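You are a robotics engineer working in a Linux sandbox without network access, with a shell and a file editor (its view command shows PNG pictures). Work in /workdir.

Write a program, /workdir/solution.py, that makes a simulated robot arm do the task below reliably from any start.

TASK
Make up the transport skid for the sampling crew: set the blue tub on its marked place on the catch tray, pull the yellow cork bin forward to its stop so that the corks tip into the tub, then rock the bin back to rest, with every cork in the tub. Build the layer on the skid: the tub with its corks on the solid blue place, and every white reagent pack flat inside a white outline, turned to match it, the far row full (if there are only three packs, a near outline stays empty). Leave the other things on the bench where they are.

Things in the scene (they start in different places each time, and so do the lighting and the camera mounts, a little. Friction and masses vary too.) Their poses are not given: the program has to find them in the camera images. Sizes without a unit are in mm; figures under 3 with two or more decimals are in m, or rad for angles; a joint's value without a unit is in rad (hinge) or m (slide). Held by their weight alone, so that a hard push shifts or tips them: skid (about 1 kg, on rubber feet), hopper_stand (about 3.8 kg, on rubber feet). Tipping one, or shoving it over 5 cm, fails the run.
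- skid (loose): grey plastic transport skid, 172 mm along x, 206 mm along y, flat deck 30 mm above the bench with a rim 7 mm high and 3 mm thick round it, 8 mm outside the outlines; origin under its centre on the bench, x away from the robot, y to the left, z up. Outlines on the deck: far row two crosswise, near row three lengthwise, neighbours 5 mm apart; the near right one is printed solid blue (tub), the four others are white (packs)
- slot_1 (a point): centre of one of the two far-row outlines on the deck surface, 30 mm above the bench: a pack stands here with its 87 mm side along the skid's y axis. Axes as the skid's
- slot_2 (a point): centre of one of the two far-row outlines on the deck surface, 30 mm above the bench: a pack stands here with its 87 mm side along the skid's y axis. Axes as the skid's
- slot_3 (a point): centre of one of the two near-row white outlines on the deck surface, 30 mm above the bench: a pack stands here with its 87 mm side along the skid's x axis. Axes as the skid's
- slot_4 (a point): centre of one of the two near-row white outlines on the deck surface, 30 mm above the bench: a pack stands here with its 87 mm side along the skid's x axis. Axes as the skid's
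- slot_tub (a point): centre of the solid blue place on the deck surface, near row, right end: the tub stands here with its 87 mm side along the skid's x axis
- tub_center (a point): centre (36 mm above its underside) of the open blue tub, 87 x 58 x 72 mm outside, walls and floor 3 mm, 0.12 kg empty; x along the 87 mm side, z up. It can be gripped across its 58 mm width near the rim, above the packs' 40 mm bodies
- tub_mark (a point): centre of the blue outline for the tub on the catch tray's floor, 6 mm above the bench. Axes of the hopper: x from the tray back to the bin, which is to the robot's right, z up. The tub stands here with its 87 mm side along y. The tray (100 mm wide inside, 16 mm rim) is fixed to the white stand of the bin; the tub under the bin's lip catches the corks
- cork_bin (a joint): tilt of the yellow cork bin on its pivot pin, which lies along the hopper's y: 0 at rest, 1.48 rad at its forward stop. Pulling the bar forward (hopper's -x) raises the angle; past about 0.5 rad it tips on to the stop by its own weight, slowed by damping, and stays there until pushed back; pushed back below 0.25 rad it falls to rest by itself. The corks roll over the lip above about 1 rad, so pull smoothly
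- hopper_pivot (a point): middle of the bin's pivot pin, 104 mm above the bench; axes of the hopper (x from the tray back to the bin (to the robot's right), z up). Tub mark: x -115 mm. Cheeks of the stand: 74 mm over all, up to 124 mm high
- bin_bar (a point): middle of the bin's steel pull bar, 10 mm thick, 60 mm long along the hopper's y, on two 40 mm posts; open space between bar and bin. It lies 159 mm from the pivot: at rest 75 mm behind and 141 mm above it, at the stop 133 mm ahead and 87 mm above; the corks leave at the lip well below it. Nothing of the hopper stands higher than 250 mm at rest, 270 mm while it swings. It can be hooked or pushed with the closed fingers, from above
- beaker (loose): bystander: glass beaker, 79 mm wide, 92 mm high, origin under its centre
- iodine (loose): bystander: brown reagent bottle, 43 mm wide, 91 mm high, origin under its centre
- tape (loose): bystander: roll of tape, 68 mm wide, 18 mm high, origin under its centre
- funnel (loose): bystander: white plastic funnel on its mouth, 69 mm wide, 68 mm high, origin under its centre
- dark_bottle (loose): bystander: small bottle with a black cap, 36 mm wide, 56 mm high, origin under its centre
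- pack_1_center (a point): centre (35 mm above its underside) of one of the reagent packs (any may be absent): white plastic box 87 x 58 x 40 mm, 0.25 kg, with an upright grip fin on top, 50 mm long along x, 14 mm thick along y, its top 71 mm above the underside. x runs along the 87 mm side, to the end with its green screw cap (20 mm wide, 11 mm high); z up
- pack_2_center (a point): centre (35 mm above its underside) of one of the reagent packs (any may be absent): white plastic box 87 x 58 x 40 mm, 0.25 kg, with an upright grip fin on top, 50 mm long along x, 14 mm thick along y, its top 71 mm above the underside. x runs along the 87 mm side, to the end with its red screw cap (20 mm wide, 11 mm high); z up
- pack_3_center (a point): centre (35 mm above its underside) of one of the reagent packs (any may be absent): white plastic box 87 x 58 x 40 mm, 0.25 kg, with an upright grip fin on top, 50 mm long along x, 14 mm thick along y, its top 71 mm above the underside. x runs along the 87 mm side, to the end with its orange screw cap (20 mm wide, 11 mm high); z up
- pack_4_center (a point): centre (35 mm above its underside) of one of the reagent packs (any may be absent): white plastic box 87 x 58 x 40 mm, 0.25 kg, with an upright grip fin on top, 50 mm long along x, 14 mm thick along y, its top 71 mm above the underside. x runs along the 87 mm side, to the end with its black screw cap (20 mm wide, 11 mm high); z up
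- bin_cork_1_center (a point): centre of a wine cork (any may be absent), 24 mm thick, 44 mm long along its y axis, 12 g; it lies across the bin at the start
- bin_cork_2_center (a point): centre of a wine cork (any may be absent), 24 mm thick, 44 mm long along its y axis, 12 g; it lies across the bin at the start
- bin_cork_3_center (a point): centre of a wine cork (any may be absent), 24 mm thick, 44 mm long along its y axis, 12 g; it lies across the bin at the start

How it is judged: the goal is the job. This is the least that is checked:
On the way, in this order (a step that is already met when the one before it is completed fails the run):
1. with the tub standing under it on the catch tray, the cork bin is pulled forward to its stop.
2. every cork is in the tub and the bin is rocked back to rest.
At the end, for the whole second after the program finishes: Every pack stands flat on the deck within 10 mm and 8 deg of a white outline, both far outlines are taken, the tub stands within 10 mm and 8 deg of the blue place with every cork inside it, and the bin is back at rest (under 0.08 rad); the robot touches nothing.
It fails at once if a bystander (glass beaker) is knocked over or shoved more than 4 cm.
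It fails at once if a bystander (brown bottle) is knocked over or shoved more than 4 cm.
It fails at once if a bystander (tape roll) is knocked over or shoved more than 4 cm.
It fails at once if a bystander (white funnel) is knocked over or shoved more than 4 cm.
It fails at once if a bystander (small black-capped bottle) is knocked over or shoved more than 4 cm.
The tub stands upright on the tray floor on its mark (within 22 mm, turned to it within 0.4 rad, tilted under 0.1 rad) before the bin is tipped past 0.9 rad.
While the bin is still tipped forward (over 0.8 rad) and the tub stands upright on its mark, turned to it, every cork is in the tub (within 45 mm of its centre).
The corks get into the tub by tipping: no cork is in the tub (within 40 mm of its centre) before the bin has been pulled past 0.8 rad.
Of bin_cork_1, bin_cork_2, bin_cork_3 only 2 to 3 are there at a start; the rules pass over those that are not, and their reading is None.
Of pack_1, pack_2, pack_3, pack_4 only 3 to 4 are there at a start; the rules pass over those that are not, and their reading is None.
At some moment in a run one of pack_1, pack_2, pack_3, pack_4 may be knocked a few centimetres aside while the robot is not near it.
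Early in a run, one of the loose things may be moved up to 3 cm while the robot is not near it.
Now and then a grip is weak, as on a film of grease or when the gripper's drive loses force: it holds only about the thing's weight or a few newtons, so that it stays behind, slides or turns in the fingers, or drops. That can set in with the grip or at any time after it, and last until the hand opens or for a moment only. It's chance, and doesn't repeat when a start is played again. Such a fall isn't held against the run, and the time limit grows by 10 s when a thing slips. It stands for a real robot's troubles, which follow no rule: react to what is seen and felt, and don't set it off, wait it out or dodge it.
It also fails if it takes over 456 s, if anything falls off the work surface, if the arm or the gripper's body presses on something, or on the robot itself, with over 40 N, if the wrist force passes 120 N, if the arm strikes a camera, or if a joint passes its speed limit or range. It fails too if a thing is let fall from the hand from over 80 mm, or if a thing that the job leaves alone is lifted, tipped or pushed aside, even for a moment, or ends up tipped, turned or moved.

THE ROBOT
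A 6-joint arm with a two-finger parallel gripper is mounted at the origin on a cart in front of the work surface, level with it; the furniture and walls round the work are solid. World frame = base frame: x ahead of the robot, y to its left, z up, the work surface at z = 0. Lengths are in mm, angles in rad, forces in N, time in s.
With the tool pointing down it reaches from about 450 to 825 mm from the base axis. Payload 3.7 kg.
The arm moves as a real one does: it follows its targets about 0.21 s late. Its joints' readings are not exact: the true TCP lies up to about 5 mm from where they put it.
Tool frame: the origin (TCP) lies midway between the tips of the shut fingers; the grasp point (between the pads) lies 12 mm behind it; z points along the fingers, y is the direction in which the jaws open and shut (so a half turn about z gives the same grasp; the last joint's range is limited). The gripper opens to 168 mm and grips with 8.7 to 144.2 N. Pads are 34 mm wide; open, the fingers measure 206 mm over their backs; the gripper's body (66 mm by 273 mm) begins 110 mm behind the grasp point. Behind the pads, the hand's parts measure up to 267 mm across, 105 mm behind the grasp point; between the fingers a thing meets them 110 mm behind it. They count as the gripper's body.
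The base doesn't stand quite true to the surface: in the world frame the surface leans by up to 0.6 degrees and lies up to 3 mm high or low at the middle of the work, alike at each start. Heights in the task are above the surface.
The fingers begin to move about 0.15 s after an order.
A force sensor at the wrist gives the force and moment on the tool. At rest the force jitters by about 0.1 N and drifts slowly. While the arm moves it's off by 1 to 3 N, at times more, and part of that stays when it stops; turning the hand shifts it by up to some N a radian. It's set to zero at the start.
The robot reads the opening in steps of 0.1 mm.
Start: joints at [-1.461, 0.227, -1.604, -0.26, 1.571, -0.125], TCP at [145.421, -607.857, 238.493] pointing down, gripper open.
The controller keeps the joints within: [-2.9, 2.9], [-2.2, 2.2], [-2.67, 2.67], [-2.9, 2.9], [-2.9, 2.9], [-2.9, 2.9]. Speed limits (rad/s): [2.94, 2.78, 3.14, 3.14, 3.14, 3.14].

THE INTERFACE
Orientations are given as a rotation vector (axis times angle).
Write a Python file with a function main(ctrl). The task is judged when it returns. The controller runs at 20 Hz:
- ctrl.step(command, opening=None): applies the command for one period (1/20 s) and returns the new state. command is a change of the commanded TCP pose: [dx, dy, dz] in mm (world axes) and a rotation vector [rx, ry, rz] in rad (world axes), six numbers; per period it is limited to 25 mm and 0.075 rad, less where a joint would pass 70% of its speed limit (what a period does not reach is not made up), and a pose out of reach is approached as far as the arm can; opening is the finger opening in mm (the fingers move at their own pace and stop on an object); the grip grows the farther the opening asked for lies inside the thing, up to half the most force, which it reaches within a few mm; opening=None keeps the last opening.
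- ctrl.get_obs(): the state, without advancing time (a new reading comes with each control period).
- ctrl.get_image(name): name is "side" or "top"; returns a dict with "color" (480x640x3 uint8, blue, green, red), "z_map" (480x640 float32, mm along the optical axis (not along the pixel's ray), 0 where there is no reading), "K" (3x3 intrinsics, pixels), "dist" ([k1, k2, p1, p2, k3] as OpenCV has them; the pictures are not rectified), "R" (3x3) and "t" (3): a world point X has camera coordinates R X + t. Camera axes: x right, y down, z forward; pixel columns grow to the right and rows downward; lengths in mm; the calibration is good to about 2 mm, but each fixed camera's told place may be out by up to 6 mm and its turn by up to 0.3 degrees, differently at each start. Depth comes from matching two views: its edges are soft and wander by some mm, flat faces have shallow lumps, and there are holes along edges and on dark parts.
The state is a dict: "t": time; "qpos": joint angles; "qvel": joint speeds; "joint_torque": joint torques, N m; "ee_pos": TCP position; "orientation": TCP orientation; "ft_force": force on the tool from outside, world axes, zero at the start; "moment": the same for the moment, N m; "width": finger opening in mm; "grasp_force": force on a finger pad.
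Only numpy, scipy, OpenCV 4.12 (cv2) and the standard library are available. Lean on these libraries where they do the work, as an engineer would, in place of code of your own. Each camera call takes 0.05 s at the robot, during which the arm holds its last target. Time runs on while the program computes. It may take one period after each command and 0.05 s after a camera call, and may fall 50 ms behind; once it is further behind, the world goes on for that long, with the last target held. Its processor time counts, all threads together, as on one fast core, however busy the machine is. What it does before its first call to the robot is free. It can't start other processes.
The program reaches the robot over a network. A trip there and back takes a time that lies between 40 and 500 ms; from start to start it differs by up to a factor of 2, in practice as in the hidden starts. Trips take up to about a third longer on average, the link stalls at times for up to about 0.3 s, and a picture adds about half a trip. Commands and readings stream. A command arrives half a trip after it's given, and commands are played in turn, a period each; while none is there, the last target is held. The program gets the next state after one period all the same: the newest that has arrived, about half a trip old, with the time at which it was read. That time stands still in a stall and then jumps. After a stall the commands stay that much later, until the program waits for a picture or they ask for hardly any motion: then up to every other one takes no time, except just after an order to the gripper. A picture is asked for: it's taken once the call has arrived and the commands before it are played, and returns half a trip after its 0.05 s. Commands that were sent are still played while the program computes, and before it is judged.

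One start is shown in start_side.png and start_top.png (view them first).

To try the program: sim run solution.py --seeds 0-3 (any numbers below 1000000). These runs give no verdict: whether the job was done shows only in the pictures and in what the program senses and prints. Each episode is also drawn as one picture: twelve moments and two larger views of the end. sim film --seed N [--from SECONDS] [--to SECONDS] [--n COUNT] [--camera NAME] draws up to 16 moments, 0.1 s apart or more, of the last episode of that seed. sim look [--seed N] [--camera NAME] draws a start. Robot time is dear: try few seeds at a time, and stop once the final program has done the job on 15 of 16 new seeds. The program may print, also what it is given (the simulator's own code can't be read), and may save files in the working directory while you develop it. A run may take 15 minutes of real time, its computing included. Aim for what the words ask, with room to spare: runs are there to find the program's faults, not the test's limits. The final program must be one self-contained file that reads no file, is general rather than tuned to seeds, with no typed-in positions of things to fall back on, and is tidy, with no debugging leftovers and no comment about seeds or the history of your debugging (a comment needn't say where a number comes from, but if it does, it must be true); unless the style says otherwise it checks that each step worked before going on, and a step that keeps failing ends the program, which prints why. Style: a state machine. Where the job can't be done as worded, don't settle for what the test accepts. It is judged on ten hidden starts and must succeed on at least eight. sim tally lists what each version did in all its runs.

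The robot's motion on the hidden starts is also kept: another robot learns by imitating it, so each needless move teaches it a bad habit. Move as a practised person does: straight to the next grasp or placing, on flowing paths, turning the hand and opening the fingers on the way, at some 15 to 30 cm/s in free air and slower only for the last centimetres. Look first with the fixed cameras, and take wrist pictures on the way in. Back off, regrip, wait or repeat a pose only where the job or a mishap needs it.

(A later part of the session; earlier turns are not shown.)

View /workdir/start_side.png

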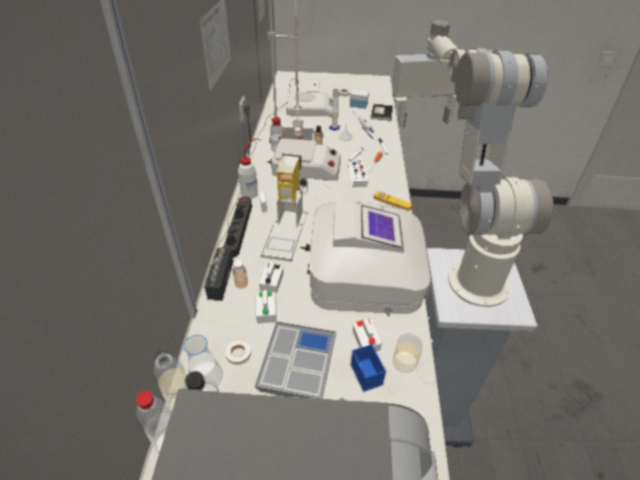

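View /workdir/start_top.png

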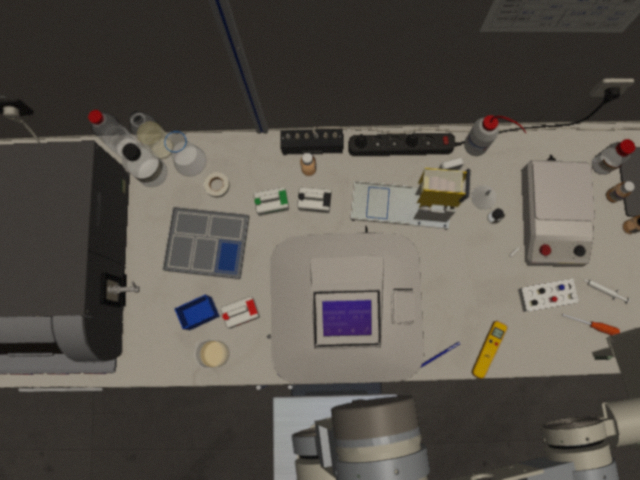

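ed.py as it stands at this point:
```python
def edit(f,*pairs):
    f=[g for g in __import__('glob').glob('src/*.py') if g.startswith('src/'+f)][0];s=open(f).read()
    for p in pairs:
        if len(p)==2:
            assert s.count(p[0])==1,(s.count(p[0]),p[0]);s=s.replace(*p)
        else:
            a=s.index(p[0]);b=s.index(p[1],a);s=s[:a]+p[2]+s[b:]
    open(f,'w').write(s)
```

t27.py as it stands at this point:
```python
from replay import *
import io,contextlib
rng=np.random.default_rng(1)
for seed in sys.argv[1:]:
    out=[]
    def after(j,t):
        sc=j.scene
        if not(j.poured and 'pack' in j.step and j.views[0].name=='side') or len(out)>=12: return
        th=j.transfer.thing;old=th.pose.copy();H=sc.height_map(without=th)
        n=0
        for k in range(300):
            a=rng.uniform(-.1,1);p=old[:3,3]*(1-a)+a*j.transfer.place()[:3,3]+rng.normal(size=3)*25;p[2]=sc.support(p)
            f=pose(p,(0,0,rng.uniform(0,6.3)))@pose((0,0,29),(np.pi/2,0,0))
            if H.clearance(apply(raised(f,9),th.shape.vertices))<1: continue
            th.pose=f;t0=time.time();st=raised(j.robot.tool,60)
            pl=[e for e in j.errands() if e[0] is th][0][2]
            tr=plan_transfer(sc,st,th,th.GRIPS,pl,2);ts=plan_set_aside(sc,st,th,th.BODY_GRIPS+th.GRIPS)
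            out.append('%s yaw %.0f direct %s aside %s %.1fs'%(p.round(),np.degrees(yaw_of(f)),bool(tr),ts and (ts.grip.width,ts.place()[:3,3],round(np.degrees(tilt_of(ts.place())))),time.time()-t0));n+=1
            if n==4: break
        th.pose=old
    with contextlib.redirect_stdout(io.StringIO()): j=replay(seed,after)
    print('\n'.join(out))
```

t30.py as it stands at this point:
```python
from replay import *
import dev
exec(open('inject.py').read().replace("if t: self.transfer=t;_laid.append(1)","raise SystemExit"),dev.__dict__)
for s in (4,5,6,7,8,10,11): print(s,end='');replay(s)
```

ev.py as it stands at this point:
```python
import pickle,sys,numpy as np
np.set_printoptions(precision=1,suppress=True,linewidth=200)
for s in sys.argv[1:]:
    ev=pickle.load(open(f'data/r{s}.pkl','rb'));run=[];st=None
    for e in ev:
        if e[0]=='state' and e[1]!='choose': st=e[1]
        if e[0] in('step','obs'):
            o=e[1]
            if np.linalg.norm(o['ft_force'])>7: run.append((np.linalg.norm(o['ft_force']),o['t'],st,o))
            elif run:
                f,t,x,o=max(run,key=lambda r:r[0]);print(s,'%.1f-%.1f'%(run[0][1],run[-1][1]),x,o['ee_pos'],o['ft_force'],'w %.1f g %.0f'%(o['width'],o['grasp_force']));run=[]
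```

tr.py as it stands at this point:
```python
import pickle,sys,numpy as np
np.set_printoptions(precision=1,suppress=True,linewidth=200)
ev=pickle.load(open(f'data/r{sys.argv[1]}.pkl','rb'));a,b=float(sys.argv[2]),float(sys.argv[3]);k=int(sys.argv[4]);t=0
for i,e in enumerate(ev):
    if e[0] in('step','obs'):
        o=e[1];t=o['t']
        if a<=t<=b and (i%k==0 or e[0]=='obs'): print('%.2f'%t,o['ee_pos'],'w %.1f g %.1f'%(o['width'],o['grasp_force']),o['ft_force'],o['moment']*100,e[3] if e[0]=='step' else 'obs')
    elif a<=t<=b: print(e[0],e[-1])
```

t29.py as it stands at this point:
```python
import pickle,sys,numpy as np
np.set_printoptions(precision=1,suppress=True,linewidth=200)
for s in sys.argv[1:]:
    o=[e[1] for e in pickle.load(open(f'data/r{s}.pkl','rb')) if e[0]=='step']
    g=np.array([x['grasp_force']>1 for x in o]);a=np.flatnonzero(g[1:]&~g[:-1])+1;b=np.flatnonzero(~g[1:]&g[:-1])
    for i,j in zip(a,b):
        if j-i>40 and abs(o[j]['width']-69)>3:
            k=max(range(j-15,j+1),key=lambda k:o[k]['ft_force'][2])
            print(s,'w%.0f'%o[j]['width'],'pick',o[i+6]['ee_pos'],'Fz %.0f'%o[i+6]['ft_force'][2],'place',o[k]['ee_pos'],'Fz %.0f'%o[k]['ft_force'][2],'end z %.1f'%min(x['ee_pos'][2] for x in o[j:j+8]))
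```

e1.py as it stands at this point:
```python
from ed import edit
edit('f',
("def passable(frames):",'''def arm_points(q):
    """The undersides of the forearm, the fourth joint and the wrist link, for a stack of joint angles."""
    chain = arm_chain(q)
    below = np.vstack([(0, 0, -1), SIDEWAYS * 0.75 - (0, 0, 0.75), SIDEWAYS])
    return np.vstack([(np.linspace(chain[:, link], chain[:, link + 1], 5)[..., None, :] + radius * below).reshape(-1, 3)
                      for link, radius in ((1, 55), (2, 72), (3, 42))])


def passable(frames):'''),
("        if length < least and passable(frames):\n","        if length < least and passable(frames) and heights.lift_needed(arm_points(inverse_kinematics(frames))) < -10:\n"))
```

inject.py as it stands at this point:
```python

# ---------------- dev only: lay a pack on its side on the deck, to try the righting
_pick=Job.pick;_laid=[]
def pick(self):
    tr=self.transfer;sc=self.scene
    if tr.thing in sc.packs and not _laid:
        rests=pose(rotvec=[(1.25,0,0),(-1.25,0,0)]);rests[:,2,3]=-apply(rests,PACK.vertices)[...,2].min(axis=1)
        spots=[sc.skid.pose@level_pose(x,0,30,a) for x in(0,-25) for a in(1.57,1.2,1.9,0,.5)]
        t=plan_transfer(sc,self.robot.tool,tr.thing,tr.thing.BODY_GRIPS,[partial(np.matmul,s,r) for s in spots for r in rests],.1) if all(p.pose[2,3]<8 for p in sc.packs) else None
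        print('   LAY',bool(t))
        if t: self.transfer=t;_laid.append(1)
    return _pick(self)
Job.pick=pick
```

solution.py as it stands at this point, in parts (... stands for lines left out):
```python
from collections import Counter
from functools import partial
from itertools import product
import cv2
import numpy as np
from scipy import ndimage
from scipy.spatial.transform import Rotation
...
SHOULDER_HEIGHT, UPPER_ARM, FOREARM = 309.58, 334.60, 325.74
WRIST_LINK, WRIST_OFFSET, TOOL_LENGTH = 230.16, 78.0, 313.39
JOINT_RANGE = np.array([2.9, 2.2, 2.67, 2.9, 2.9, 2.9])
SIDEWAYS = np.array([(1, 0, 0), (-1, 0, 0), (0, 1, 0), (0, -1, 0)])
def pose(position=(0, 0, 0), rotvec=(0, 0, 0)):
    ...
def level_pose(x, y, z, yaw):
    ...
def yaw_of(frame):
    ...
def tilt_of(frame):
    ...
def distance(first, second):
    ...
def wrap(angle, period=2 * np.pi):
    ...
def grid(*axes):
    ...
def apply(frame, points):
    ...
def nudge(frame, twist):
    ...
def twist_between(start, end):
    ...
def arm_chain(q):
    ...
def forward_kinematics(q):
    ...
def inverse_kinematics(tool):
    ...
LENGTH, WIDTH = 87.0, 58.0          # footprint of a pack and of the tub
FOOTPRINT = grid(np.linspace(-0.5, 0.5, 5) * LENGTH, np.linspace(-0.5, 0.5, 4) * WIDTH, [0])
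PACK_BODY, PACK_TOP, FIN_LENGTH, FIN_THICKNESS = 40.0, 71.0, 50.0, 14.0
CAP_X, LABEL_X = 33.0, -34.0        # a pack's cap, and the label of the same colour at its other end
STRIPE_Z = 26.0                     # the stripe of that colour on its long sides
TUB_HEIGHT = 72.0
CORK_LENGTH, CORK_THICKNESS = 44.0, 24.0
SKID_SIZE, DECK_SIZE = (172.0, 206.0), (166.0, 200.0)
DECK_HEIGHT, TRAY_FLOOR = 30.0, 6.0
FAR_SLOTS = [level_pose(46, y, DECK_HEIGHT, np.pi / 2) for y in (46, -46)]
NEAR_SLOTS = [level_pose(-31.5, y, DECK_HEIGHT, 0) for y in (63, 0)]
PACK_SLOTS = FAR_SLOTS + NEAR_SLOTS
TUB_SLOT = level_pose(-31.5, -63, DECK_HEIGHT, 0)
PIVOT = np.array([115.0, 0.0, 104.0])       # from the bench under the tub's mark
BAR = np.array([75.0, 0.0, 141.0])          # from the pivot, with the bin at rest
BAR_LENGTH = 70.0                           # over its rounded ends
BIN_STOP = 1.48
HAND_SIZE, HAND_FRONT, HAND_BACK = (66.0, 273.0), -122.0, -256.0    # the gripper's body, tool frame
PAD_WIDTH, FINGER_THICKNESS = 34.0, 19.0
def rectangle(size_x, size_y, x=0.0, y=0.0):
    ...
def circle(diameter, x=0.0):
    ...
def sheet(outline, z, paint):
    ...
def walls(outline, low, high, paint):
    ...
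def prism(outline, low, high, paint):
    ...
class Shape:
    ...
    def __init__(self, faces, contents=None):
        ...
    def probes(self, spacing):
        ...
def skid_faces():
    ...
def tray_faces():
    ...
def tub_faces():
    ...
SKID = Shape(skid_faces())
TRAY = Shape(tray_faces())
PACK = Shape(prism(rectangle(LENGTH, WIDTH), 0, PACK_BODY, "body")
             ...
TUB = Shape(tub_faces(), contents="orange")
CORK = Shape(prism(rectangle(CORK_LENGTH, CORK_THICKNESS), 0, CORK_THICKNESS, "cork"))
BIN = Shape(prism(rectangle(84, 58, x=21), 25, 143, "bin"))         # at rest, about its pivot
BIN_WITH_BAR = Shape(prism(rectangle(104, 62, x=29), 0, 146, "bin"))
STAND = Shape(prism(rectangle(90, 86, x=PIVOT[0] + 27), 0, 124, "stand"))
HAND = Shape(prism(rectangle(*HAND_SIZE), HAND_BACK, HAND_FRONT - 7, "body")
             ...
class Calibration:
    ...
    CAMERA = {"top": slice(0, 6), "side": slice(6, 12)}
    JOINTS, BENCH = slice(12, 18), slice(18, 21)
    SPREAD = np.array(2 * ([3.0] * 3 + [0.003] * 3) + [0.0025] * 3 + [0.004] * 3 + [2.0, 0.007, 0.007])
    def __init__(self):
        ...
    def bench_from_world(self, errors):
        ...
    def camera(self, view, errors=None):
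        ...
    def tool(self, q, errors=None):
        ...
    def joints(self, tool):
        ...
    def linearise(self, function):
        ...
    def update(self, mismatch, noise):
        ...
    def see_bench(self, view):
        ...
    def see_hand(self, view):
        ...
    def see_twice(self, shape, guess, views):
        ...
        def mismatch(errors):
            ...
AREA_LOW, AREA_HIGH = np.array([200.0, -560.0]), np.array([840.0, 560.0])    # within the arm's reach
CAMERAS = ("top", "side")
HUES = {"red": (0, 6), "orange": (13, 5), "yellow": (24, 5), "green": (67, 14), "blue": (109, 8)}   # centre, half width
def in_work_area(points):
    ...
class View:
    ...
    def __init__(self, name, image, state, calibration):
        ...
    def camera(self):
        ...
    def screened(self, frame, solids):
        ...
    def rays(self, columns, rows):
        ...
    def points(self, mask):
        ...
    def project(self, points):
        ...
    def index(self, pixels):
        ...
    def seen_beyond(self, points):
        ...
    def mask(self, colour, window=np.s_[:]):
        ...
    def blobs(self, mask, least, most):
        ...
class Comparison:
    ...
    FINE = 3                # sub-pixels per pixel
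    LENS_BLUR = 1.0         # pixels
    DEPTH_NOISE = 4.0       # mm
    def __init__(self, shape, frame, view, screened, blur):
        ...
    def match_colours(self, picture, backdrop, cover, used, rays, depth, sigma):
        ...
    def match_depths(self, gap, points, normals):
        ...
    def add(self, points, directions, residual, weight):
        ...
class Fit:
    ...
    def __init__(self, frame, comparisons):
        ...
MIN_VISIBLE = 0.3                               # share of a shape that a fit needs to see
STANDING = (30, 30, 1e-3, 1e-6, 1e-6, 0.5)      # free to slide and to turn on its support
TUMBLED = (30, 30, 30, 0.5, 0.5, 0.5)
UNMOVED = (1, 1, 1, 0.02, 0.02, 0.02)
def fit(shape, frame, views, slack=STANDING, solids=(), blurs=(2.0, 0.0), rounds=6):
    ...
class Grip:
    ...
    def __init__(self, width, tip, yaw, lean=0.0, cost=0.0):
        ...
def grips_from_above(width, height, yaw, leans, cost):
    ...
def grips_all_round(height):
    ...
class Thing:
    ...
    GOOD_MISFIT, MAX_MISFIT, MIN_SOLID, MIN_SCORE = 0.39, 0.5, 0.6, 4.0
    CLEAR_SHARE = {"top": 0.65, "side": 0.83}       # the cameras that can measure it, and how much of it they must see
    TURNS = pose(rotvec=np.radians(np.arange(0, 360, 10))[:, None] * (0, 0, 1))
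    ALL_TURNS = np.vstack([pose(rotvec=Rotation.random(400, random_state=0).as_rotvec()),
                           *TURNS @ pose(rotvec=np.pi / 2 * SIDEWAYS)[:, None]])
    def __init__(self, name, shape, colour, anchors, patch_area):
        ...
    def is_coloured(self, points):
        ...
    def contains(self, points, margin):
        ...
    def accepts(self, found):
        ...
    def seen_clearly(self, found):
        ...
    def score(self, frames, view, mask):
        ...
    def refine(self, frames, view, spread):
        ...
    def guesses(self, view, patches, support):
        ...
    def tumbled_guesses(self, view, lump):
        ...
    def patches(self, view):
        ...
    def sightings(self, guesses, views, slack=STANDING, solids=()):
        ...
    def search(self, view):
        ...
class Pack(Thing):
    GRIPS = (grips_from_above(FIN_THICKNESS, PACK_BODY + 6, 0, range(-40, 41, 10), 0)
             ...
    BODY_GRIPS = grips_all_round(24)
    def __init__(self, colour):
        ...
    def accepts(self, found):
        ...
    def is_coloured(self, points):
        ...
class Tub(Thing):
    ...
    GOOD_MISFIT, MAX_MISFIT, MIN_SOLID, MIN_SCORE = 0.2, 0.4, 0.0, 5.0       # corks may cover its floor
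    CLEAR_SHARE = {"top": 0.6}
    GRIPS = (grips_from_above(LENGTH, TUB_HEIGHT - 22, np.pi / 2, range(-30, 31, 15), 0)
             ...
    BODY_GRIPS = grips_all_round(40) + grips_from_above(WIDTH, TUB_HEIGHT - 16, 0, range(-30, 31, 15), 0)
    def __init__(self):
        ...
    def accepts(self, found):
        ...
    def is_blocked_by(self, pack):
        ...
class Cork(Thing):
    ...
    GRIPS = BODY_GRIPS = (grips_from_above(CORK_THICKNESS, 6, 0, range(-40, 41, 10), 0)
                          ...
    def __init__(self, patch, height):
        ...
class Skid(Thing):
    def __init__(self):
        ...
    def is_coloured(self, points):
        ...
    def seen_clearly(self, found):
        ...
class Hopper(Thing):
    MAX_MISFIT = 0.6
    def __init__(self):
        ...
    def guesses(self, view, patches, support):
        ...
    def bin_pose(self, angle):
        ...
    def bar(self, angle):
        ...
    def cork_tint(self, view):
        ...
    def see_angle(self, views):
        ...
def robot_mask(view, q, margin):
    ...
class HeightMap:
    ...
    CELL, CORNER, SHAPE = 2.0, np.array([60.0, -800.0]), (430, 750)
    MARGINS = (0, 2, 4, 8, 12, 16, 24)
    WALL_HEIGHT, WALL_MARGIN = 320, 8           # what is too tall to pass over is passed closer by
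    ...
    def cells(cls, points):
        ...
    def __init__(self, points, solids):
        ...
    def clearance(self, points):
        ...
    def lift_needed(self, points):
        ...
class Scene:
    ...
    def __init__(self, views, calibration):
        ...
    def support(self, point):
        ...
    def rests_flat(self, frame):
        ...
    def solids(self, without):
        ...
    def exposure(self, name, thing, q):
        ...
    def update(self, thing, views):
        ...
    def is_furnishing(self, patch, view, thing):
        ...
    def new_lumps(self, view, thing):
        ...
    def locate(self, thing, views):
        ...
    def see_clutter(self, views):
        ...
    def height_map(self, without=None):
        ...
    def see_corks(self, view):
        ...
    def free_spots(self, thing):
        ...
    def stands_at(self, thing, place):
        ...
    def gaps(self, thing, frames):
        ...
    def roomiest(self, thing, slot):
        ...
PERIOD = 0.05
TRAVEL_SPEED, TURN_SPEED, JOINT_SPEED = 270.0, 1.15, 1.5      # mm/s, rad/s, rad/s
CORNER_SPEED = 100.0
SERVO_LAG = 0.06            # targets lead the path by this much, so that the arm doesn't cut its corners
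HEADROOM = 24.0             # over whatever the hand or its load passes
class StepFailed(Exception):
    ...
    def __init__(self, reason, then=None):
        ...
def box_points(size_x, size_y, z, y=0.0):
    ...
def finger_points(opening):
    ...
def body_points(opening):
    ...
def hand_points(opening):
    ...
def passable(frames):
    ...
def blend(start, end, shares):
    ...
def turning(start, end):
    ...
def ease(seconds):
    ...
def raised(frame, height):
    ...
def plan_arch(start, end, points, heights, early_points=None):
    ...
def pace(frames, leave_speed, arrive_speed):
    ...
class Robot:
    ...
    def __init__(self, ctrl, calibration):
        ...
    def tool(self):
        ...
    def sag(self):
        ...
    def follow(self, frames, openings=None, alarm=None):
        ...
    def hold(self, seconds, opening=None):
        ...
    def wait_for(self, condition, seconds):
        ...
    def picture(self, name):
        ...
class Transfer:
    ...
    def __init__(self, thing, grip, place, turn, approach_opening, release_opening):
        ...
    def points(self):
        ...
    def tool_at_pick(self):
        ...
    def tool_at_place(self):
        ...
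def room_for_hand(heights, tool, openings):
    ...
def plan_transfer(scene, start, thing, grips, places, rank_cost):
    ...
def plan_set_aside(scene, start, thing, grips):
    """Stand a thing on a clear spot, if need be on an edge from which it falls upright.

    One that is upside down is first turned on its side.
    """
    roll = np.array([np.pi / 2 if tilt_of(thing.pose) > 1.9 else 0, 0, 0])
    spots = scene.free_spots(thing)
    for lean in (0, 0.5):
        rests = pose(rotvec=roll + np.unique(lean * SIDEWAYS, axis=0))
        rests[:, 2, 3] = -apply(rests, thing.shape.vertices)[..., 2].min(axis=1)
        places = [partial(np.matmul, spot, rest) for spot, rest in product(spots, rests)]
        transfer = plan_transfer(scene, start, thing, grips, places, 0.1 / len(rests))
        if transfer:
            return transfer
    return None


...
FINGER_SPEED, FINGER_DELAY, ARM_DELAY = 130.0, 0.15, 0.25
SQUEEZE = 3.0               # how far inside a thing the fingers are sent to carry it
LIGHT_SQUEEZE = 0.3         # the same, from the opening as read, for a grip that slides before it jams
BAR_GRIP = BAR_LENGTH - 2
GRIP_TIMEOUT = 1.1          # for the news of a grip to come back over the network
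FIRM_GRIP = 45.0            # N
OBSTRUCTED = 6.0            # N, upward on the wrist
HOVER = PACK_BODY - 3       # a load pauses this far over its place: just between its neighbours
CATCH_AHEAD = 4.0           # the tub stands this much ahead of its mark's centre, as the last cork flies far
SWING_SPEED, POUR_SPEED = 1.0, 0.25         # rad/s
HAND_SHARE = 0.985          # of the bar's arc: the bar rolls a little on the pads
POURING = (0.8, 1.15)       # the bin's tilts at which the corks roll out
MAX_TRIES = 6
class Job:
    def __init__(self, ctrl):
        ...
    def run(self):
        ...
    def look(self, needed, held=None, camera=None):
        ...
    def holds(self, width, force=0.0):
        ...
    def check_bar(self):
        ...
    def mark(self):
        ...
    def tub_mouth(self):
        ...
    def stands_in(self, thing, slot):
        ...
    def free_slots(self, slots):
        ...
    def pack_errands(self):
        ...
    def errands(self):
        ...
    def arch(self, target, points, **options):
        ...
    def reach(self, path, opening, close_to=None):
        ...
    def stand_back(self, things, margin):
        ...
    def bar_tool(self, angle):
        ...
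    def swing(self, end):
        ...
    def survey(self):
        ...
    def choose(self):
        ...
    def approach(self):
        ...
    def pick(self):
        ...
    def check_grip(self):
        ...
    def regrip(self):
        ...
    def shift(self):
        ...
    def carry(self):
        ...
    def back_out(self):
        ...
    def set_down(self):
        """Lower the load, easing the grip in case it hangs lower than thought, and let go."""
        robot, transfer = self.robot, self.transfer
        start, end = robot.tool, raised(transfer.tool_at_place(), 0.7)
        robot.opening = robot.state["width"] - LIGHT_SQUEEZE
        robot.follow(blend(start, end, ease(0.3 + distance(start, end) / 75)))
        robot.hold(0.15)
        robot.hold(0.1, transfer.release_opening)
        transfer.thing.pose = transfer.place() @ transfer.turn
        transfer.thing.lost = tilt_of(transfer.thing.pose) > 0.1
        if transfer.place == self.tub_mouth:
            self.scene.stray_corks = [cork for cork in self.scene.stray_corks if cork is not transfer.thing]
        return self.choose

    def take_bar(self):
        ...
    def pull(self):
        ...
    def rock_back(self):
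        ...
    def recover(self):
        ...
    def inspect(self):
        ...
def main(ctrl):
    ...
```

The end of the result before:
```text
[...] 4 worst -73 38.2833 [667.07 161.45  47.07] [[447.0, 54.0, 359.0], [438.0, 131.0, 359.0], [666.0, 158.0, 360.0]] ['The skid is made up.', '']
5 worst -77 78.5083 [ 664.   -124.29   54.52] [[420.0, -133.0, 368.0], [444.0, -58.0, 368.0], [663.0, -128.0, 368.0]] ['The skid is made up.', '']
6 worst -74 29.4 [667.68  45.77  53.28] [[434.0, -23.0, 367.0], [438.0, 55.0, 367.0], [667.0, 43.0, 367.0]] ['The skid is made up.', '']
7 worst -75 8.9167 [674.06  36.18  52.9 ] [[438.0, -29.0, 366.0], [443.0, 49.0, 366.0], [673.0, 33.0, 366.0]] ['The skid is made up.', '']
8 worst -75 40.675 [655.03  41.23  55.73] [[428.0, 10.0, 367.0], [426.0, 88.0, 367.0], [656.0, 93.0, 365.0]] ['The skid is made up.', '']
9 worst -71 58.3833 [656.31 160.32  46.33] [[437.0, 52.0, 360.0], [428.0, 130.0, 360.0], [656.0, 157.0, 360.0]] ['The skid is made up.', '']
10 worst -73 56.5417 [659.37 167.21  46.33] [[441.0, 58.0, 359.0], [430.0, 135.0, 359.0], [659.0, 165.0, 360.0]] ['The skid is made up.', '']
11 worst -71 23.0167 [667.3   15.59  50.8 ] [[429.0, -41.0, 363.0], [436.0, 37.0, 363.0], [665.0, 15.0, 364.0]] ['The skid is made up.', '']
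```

```bash
cd /workdir && python3 - <<'E'
from ed import edit
edit('f',("        if length < least and passable(frames) and heights.lift_needed(arm_points(inverse_kinematics(frames))) < -10:\n",
"        if (length < least and passable(frames)\n                and heights.lift_needed(arm_points(inverse_kinematics(frames))) < -HEADROOM / 2):\n"))
E
python3 t27.py 4 9 | grep -c "aside None"; python3 t28.py | grep -A1 "red (21.5"; sed -i 's/1.25,0,0/1.1,0,0/g; s/for x in(0,-25) for a in(1.57,1.2,1.9,0,.5)/for x in(0,-25,25) for a in np.arange(0,3.1,.3)/' inject.py;  python3 t30.py
```

```text
6
911 red (21.5,) ['side'] True [682.03 163.58  -0.  ] yaw 112 [-0.  0.  1.] v0.98 m0.37 0.35s
      plan (14.0, np.float64(74.0), array([682.03, 163.58,  46.  ]), array([ 0., -0., -1.]), array([591.99, 360.79,  30.  ]), array([ 0.,  0., -1.]))
4   LAY False
5   LAY False
6   LAY True
7   LAY True
8   LAY False
10   LAY False
11   LAY True
```

```bash
cd /workdir && ./goi.sh 7; python3 ev.py 97
```

```text
seed 7: ran (76.25 s, 3.52 s of it while the program computed)
  peaks (forces smoothed over 0.04 s; joint_speed as a share of its limit): {'wrist_N': 15.02, 'joint_speed': 0.47}
  printed:
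    6.5 taking the red pack to the skid at [672.9  37.5  -0. ] yaw 73 tilt 0 grip w14 cost 0.5 open 50/28
       LAY True
    16.8 taking the red pack to the skid at [549.  335.7  60. ] yaw 13 tilt 66 grip w50 cost 7.1 open 86/64
    Trouble with taking the red pack to the skid: the fingers did not close on it.
    23.0 taking the tub to the tray at [678.  161.1   0. ] yaw 91 tilt 0 grip w87 cost 0.5 open 123/101
    48.5 taking the black pack to the skid at [365.8 234.3  -0. ] yaw 112 tilt 0 grip w14 cost 0.0 open 74/28
    58.2 taking the green pack to the skid at [366.7 350.7  -0. ] yaw 90 tilt 0 grip w14 cost 0.0 open 74/19
    Trouble with taking the green pack to the skid: it slipped from the fingers.
    62.6 taking the green pack to the skid at [365.  350.5  -0. ] yaw 90 tilt 0 grip w14 cost 0.0 open 74/19
    Trouble with taking the red pack to the skid: there is no room for the hand.
    Trouble with taking the red pack to the skid: there is no room for the hand.
    Trouble with taking the red pack to the skid: there is no room for the hand.
    Trouble with taking the red pack to the skid: there is no room for the hand.
    Trouble with taking the red pack to the skid: there is no room for the hand.
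    Stopped: taking the red pack to the skid keeps failing.
       END green pack [ 46. -46.] [ 4.  -1.5  0. ] 0.0 deg True
       END red pack [-31.5 -63. ] [-2.7 29.5 30.8] 15.7 deg True
       END black pack [46. 46.] [-1.5 -1.9 -0. ] 1.5 deg True
       END tub [ 46. -46.] [  95.8 -377.4  -24. ] -87.6 deg False
       peaks approach 18@56 pick 11@24 check_grip 8@60 carry 16@66 recover 12@22 take_bar 14@36 pull 15@36 rock_back 15@43
    t=74.4 pictures tsstttsstststsstssss LOG data/run_513064.pkl
seed 7 drawn, picture: /workdir/pics/film_35_7.png
1 run
97 10.4-11.2 carry [674.1  36.   24.5] [-3.7  0.1  6.8] w 86.7 g 72
97 20.1-23.9 recover [565.2 277.6  88.5] [-2.6 -4.8 10.1] w 53.0 g 5
97 27.1-27.7 carry [679.6 159.4  57.5] [-4.2 -0.8  6.1] w 86.7 g 72
97 35.6-36.6 pull [ 636.1 -302.4  235.1] [-10.8   3.1  10.5] w 68.9 g 36
97 37.1-37.2 pull [ 638.7 -250.4  252.7] [-5.3 -1.4 -5.8] w 68.8 g 36
97 37.3-37.3 pull [ 639.7 -234.8  254.4] [-5.4 -1.  -5.8] w 68.9 g 36
97 37.4-37.7 pull [ 642.1 -198.4  252.2] [-5.6 -1.9 -6.5] w 68.9 g 37
97 37.9-38.0 pull [ 643.7 -174.9  246.1] [-7.  -1.1  0.5] w 68.9 g 38
97 38.1-38.1 pull [ 644.  -170.9  244.7] [-7.1 -0.4  0.6] w 68.9 g 38
97 39.6-39.7 pull [ 647.9 -104.2  197.2] [ 8.  -2.5 -0.3] w 69.1 g 45
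97 40.6-41.8 rock_back [ 647.4 -107.3  199.3] [ 7.   2.4 -5.7] w 69.1 g 47
97 42.1-42.1 rock_back [ 645.8 -139.6  226.5] [-4.5  6.3  2.4] w 68.9 g 42
97 42.3-43.1 rock_back [ 638.6 -255.7  250.9] [-9.7  0.6 11.2] w 68.9 g 38
97 50.4-51.0 carry [366.8 234.5  46.2] [-4.7 -2.5  9.5] w 13.7 g 72
97 55.7-55.7 approach [602.1 373.9  79.2] [-9.  -7.1 14.2] w 13.9 g 21
97 60.0-60.1 carry [367.3 350.5  46.3] [-4.6 -3.1  7.6] w 13.7 g 72
97 65.6-66.2 carry [365.9 350.3  46.5] [-8.  -4.5 12.6] w 13.7 g 72
97 68.1-68.2 carry [597.3 281.2 134.3] [ 1.3 -2.9  7.7] w 13.7 g 72
```

```bash
cd /workdir && python3 replay.py 97 red | cut -c1-220 | head -12; python3 tr.py 97 19.6 23.2 3
```

View /workdir/pics/a.png

```text
6.5 taking the red pack to the skid ['side'] ski* 551.6 335.0 -5.7 | hop* 647.2 -105.3 -93.6 | tub* 678.0 161.0 -89.4 | gre* 366.0 351.2 90.4 | red* 672.9 37.5 72.7 | bla* 366.1 234.7 110.5
Trouble with taking the red pack to the skid: the fingers did not close on it.
replay diverged
19.71 [565.3 277.6  89. ] w 66.6 g 1.6 [ 2.1 -1.4  2.3] [-133.1 -103.8  -48.6] 47.0
19.86 [565.4 277.6  88.9] w 48.6 g 2.2 [ 2.9 -1.8  3.5] [-117.4 -117.5  -59.9] 47.0
19.98 [565.4 277.6  88.7] w 47.2 g 2.9 [ 3.9 -1.7  5.3] [ -86.2 -140.   -79. ] 47.0
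20.15 [565.4 277.6  88.7] w 47.0 g 3.1 [ 4.1 -1.8  5.7] [ -87.1 -145.8  -82.4] 47.0
20.30 [565.4 277.6  88.7] w 47.0 g 3.1 [ 4.1 -1.8  5.7] [ -87.5 -145.2  -83.1] 47.0
20.42 [565.4 277.6  88.7] w 47.0 g 3.1 [ 4.1 -1.8  5.6] [ -87.2 -145.3  -83.6] 47.0
20.59 [565.4 277.6  88.7] w 47.0 g 3.1 [ 4.1 -1.8  5.5] [ -86.2 -145.7  -81.7] 47.0
state recover
20.68 [565.4 277.6  88.7] w 47.0 g 3.1 [ 4.2 -1.9  5.6] [ -87.6 -145.7  -81.8] 53.012
20.85 [565.4 277.6  88.7] w 47.0 g 3.1 [ 4.2 -1.9  5.6] [ -86.3 -144.5  -83.6] 53.012
img top
21.62 [565.2 277.6  88.5] w 53.0 g 5.2 [-2.7 -4.9 10. ] [-76.3  12.2  37.5] obs
state choose
state approach
state recover
22.02 [565.2 277.6  88.5] w 53.0 g 5.2 [-2.7 -4.7 10. ] [-75.9  12.5  37.1] 58.998
22.17 [565.2 277.6  88.5] w 53.0 g 5.2 [-2.6 -4.9 10. ] [-75.6  11.4  37.8] 58.998
img side
22.98 [564.9 277.6  88.3] w 59.0 g 4.0 [-3.5 -5.3  7.1] [-134.7   35.1   59.7] obs
state choose
state pick
23.17 [564.9 277.6  88.3] w 59.0 g 4.0 [-3.5 -5.2  7.1] [-134.3   34.6   59. ] 58.998
```

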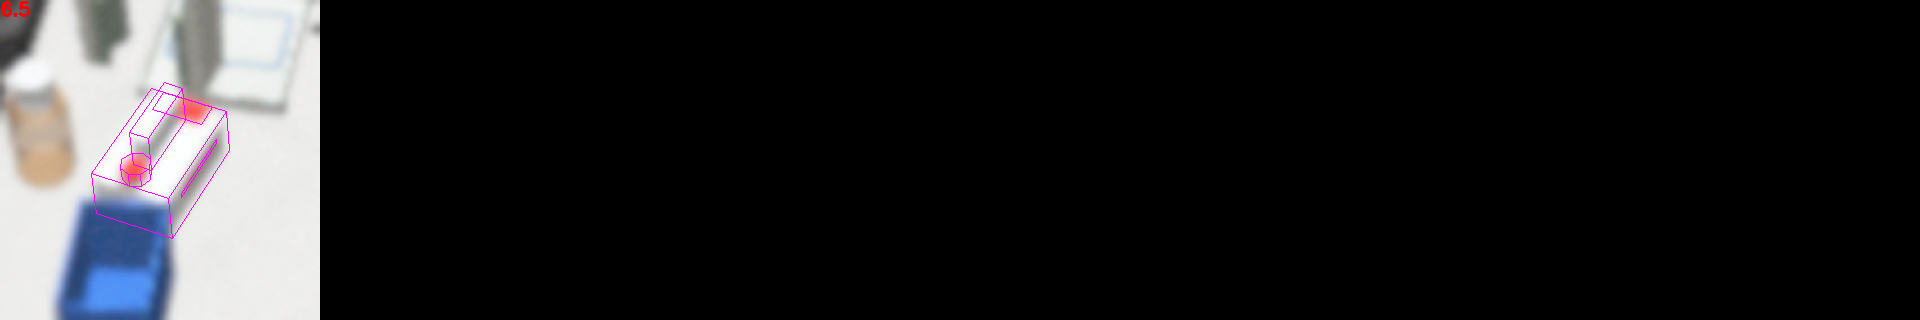

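```bash
cd /workdir && sed -i 's/^class End(/if os.environ.get("INJ"): exec(open("inject.py").read(),dev.__dict__)\nclass End(/' replay.py; INJ=1 python3 replay.py 97 red | cut -c1-220 | head -14; sim film --seed 7 --from 13.5 --to 24 --n 16
```

View /workdir/pics/a.png

```text
6.5 taking the red pack to the skid ['side'] ski* 551.6 335.0 -5.7 | hop* 647.2 -105.3 -93.6 | tub* 678.0 161.0 -89.4 | gre* 366.0 351.2 90.4 | red* 672.9 37.5 72.7 | bla* 366.1 234.7 110.5
   LAY True
14.9 taking the red pack to the skid ['top'] ski* 551.6 335.0 -5.7 | hop* 648.7 -103.8 -93.7 | tub? 678.0 161.0 -89.4 | gre* 365.6 350.7 90.7 | red? 551.6 335.0 -168.5 | bla* 366.0 234.2 111.9
16.8 taking the red pack to the skid ['top'] ski* 551.6 335.0 -5.7 | hop* 649.0 -103.6 -93.7 | tub? 678.0 161.0 -89.4 | gre* 365.7 350.6 90.8 | red* 548.9 335.7 12.7 | bla* 366.1 234.3 112.0
Trouble with taking the red pack to the skid: the fingers did not close on it.
21.6 taking the red pack to the skid ['top'] ski* 551.6 335.0 -5.7 | hop* 649.1 -103.8 -93.7 | tub? 678.0 161.0 -89.4 | gre* 365.8 350.6 90.8 | red* 549.9 324.0 -168.7 | bla* 366.3 234.3 112.0
23.0 taking the tub to the tray ['side'] ski* 551.7 335.1 -5.7 | hop? 649.1 -103.8 -93.7 | tub* 678.0 161.0 -89.4 | gre* 366.1 351.3 90.2 | red* 550.3 326.0 -168.0 | bla* 366.2 234.9 110.4
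30.7 taking the tub to the tray ['side'] ski* 551.6 335.2 -5.7 | hop? 649.1 -103.8 -93.7 | tub? 649.3 -99.8 -3.7 | gre* 366.1 351.2 90.0 | red* 549.8 325.2 -167.9 | bla* 366.1 234.8 110.1
35.6 tipping the bin ['top'] ski* 551.5 335.6 -5.6 | hop? 649.1 -103.8 -93.7 | tub* 649.8 -99.6 -3.2 | gre* 365.7 350.8 90.6 | red* 514.3 304.6 -170.0 | bla* 366.0 234.3 111.8
40.6 tipping the bin ['side'] ski* 551.4 335.2 -5.7 | hop? 649.1 -103.8 -93.7 | tub? 649.8 -99.6 -3.2 | gre* 365.8 351.2 90.3 | red* 514.3 304.6 -170.0 | bla* 365.9 234.9 110.3
43.9 tipping the bin ['top'] ski* 551.4 335.5 -5.6 | hop? 649.1 -103.8 -93.7 | tub* 649.6 -99.7 -3.3 | gre* 365.5 350.7 90.6 | red* 514.3 304.6 -170.0 | bla* 365.8 234.3 111.9
48.5 taking the black pack to the skid ['side'] ski* 551.7 334.5 -5.7 | hop? 649.1 -103.8 -93.7 | tub* 649.6 -99.7 -3.3 | gre* 366.1 350.7 90.4 | red* 514.3 304.6 -170.0 | bla* 365.8 234.3 111.9
54.1 taking the black pack to the skid ['top'] ski? 551.7 334.5 -5.7 | hop? 649.1 -103.8 -93.7 | tub* 650.4 -100.8 -3.5 | gre* 366.1 350.7 90.4 | red? 514.3 304.6 -170.0 | bla? 602.1 375.7 84.3
58.2 taking the green pack to the skid ['side'] ski* 551.7 334.5 -5.7 | hop? 649.1 -103.8 -93.7 | tub* 650.4 -100.8 -3.5 | gre* 366.7 350.7 90.3 | red? 514.3 304.6 -170.0 | bla* 600.8 374.3 85.4
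picture: /workdir/pics/part_3_7.png
```

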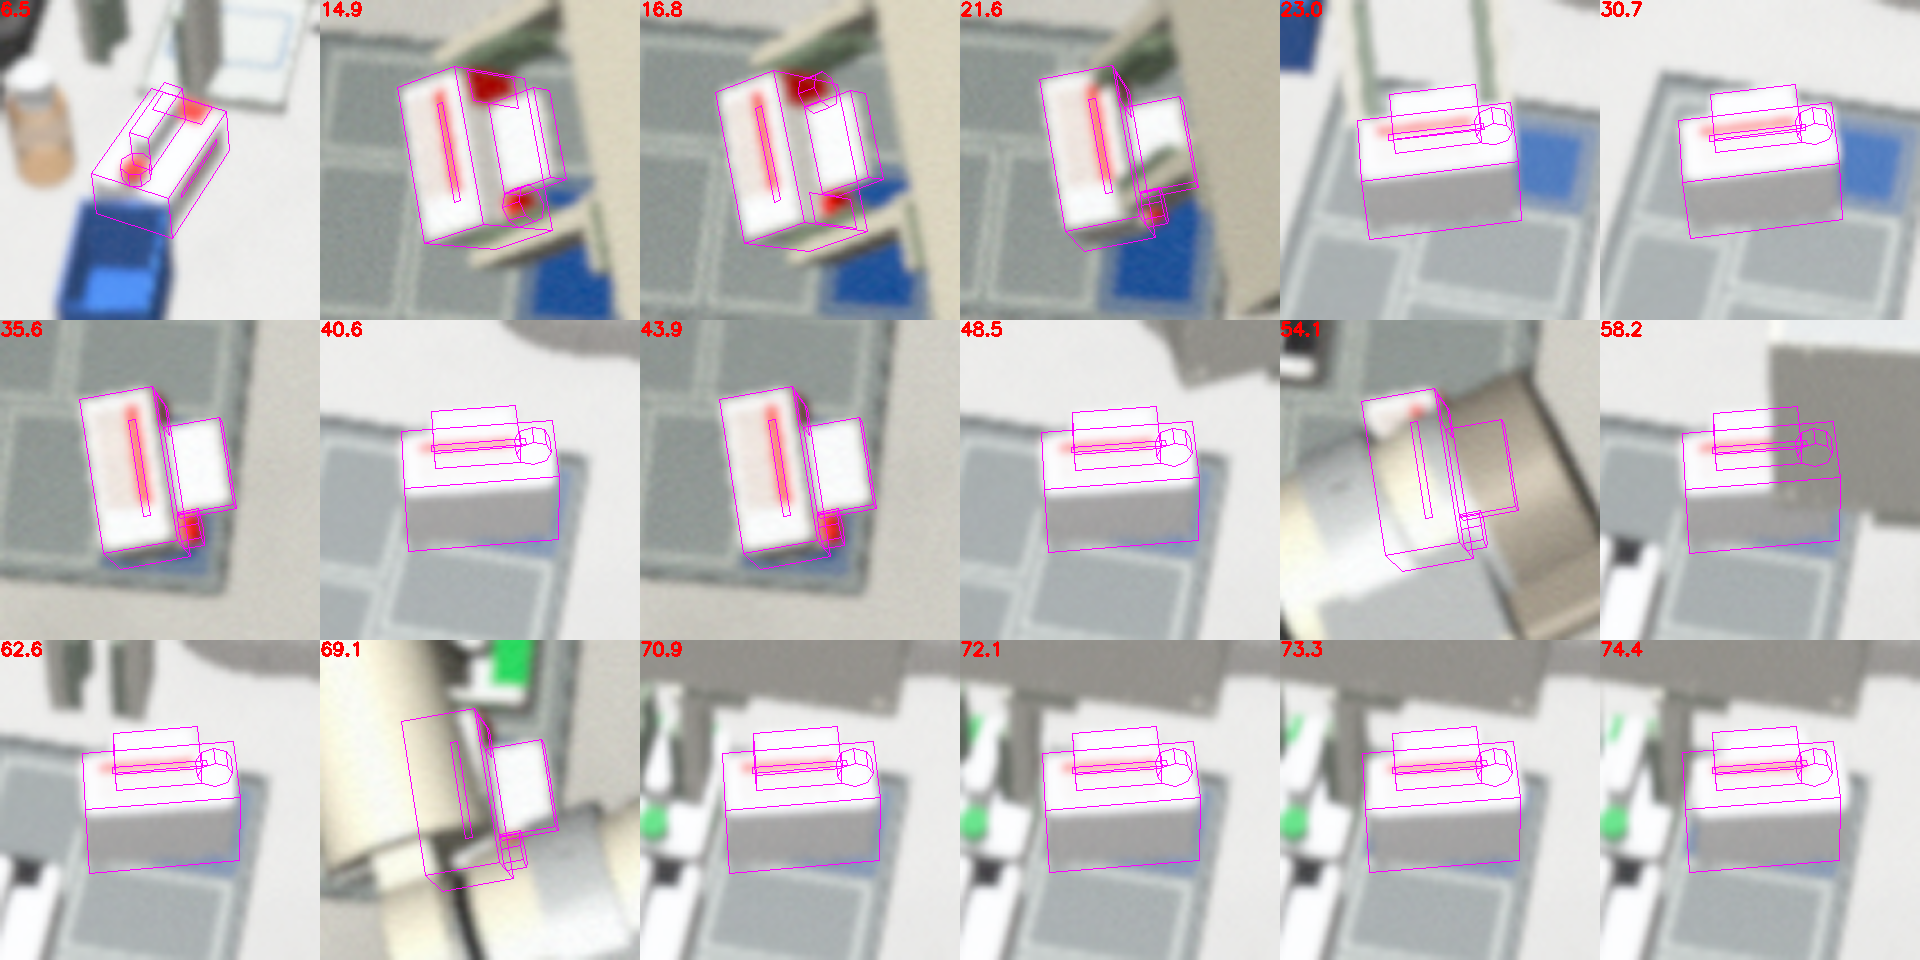

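```bash
cd /workdir && python3 - <<'E'
from ed import edit
edit('g',("    for lean in (0, 0.5):","    for lean in (0, 0.45, 0.68):"),
("        transfer.thing.lost = tilt_of(transfer.thing.pose) > 0.1\n","        if tilt_of(transfer.thing.pose) > 0.1:\n            transfer.thing.lost = True\n            robot.hold(1.0)         # while it topples\n"))
E
python3 t27.py 4 9 | grep -c "aside None"; ./goi.sh 7; python3 ev.py 97 | head
```

```text
4
seed 7: ran (100.63 s, 3.51 s of it while the program computed)
  peaks (forces smoothed over 0.04 s; joint_speed as a share of its limit): {'wrist_N': 36.29, 'joint_speed': 0.47}
  printed:
    6.4 taking the red pack to the skid at [672.9  37.5  -0. ] yaw 73 tilt 0 grip w14 cost 0.5 open 50/28
       LAY True
    22.2 taking the tub to the tray at [681.3 161.7   0. ] yaw 90 tilt 0 grip w87 cost 0.5 open 123/101
    47.5 taking the black pack to the skid at [367.2 233.7  -0. ] yaw 112 tilt 0 grip w14 cost 0.0 open 74/28
    56.6 taking the red pack to the skid at [519.9 304.6  56.6] yaw 8 tilt 90 grip w87 cost 0.0 open 123/101
    69.7 taking the red pack to the skid at [525.7 302.4  30. ] yaw 120 tilt 0 grip w14 cost 0.0 open 50/28
    80.3 taking the green pack to the skid at [366.8 350.6  -0. ] yaw 90 tilt 0 grip w14 cost 0.0 open 74/28
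    86.8 taking the tub to the skid at [ 649.8 -101.8    6. ] yaw 177 tilt 0 grip w87 cost 0.5 open 123/92
    The skid is made up.
       END green pack [-31.5   0. ] [-0.6 -0.7 -0. ] 1.0 deg True
       END red pack [ 46. -46.] [-1.1 -0.8 -0. ] -0.2 deg True
       END black pack [46. 46.] [ 0.1 -0.8 -0. ] -0.1 deg True
       END tub [-31.5 -63. ] [-0.1 -0.7  0. ] 0.0 deg True
       peaks approach 37@54 check_grip 15@82 carry 16@83 set_down 9@64 take_bar 15@34 pull 15@35 rock_back 11@42
    t=98.8 pictures tssttststststststttsttt LOG data/run_513064.pkl
seed 7 drawn, picture: /workdir/pics/film_36_7.png
1 run
97 10.4-11.1 carry [674.   36.1  24.3] [-3.8  0.2  6.6] w 86.7 g 72
97 26.1-26.6 carry [681.5 158.8  57.2] [-4.4 -0.1  7.2] w 86.7 g 72
97 34.5-35.4 pull [ 635.9 -303.7  234.9] [-11.    4.2   9.9] w 68.9 g 36
97 36.0-36.1 pull [ 637.9 -261.6  250.7] [-3.6 -1.2 -7.9] w 68.9 g 36
97 36.8-36.9 pull [ 643.6 -176.4  245.8] [-7.2 -0.4  1.9] w 68.9 g 38
97 38.1-38.2 pull [ 646.  -132.4  222.5] [ 6.7 -3.6 -2.1] w 68.9 g 42
97 38.6-38.6 pull [ 647.8 -105.3  196.6] [ 8.2 -0.6  0.4] w 69.1 g 46
97 40.3-40.3 rock_back [648.4 -97.6 185.3] [ 6.3 -2.1 -3.4] w 69.1 g 47
97 40.4-40.8 rock_back [ 647.9 -101.3  190.2] [ 7.2  1.  -6.5] w 69.1 g 47
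97 41.0-41.1 rock_back [ 645.2 -151.   232.4] [-5.8  4.7 -1.6] w 68.9 g 41
```

```bash
cd /workdir && python3 t29.py 97; python3 tr.py 97 53.2 54.7 1 | cut -c1-100; python3 replay.py 8 >/dev/null; awk 'length>120' solution.py | wc -l
```

```text
97 w87 pick [674.   36.1  24.3] Fz 7 place [558.7 312.5 103.4] Fz -2 end z 70.7
97 w87 pick [681.5 158.8  57.2] Fz 7 place [ 650.8 -103.8   97.1] Fz -0 end z 64.0
97 w14 pick [367.8 232.4  46.3] Fz 10 place [604.9 374.8  84.1] Fz 31 end z 78.0
97 w87 pick [524.1 279.   58. ] Fz 6 place [511.2 292.8  67.5] Fz 8 end z 66.4
97 w14 pick [526.1 300.7  76.4] Fz 6 place [594.4 281.8 110.7] Fz -2 end z 78.2
97 w14 pick [367.7 349.7  46.3] Fz 13 place [522.  335.2  99.9] Fz -2 end z 78.5
97 w87 pick [ 649.7 -103.8   61.4] Fz 6 place [515.7 272.5 105.2] Fz -1 end z 88.1
53.24 [603.8 373.4 115. ] w 13.7 g 72.1 [-0.8 -0.3 -3. ] [0.5 1.6 1. ] 13.424
53.31 [603.8 373.4 115. ] w 13.7 g 72.1 [-0.9 -0.3 -3.2] [0.7 1.7 1. ] 13.424
53.36 [603.8 373.4 115. ] w 13.7 g 72.1 [-0.7 -0.3 -3.1] [-0.1  0.6  1.6] 13.424
53.41 [603.8 373.4 115. ] w 13.7 g 72.1 [-0.8 -0.3 -3. ] [0.8 0.6 1.2] 13.424
53.46 [603.7 373.4 115. ] w 13.7 g 72.1 [-0.9 -0.3 -3. ] [-0.1  1.   1.4] 13.424
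53.46 [603.7 373.4 115. ] w 13.7 g 72.1 [-0.9 -0.3 -3. ] [-0.1  1.   1.4] 13.424
53.51 [603.7 373.4 114.9] w 13.7 g 72.1 [-0.9 -0.2 -3. ] [-0.4  3.5  0.9] 13.424
53.60 [603.9 373.4 114.7] w 13.9 g 23.5 [-0.9 -0.5 -2.6] [-0.8  0.4  0.7] 13.424
53.62 [603.9 373.5 114.5] w 13.9 g 21.6 [-0.7 -0.3 -2.4] [0.3 1.  1. ] 13.424
53.67 [604.  373.5 113.8] w 13.9 g 21.4 [-0.9 -0.5 -2.6] [0.9 1.8 1.2] 13.424
53.75 [604.  373.5 111.8] w 13.9 g 21.4 [-0.7 -0.3 -2.3] [0.4 1.2 0.9] 13.424
53.80 [604.  373.5 109.7] w 13.9 g 21.4 [-0.8 -0.8 -2.3] [-0.1 -0.2  0.8] 13.424
53.80 [604.  373.5 109.7] w 13.9 g 21.4 [-0.8 -0.8 -2.3] [-0.1 -0.2  0.8] 13.424
53.85 [603.9 373.4 107.1] w 13.9 g 21.4 [-0.8 -0.3 -2.1] [1.3 2.1 0.5] 13.424
53.96 [603.6 373.4 100.5] w 13.9 g 21.4 [-0.3  0.1 -2.1] [1.1 0.3 1.5] 28.0
54.00 [603.6 373.3  97.6] w 13.9 g 21.4 [-0.3 -0.1 -2.6] [0.6 0.7 1.2] 28.0
state choose
state approach
54.19 [603.5 373.1  85.7] w 13.9 g 20.8 [-16.7  -7.1  29.4] [-139.3  465.8    2.7] 28.0
54.23 [604.1 373.9  85. ] w 13.9 g 20.2 [-12.8  -3.5  21.3] [-97.9 342.5  -0.9] 28.0
54.27 [604.5 374.3  84.6] w 13.9 g 20.7 [-17.   -5.1  29. ] [-134.7  463.4    0.2] 28.0
54.32 [604.9 374.8  84.1] w 13.9 g 21.4 [-19.   -5.6  31.3] [-132.1  524.3   -0.1] 28.0
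54.34 [605.  375.1  83.8] w 13.9 g 21.5 [-19.2  -5.   31.3] [-117.8  529.5   -2.5] 28.0
54.39 [604.9 375.4  83.2] w 13.9 g 21.4 [-18.6  -3.8  30.7] [-88.  505.   -5.4] 28.0
54.48 [605.  375.8  82.6] w 13.9 g 21.4 [-18.5  -3.4  30.8] [-73.8 500.4  -6.6] 28.0
54.48 [605.  375.8  82.6] w 13.9 g 21.4 [-18.5  -3.4  30.8] [-73.8 500.4  -6.6] 28.0
54.52 [605.  375.9  82.5] w 13.9 g 21.4 [-18.6  -3.5  30.9] [-71.5 504.2  -6.3] 28.0
54.64 [604.  374.4  79.8] w 23.4 g 0.0 [-0.7 -0.3  0.4] [0.1 3.1 1. ] 28.0
54.66 [603.8 374.3  79.3] w 24.7 g 0.0 [-1.  -0.7 -0.3] [-2.4  3.9  2.3] 28.0
54.70 [603.4 374.2  78.6] w 26.6 g 0.0 [-0.8 -0.3 -0.5] [-0.5  3.8  0.5] 123.0
2
```

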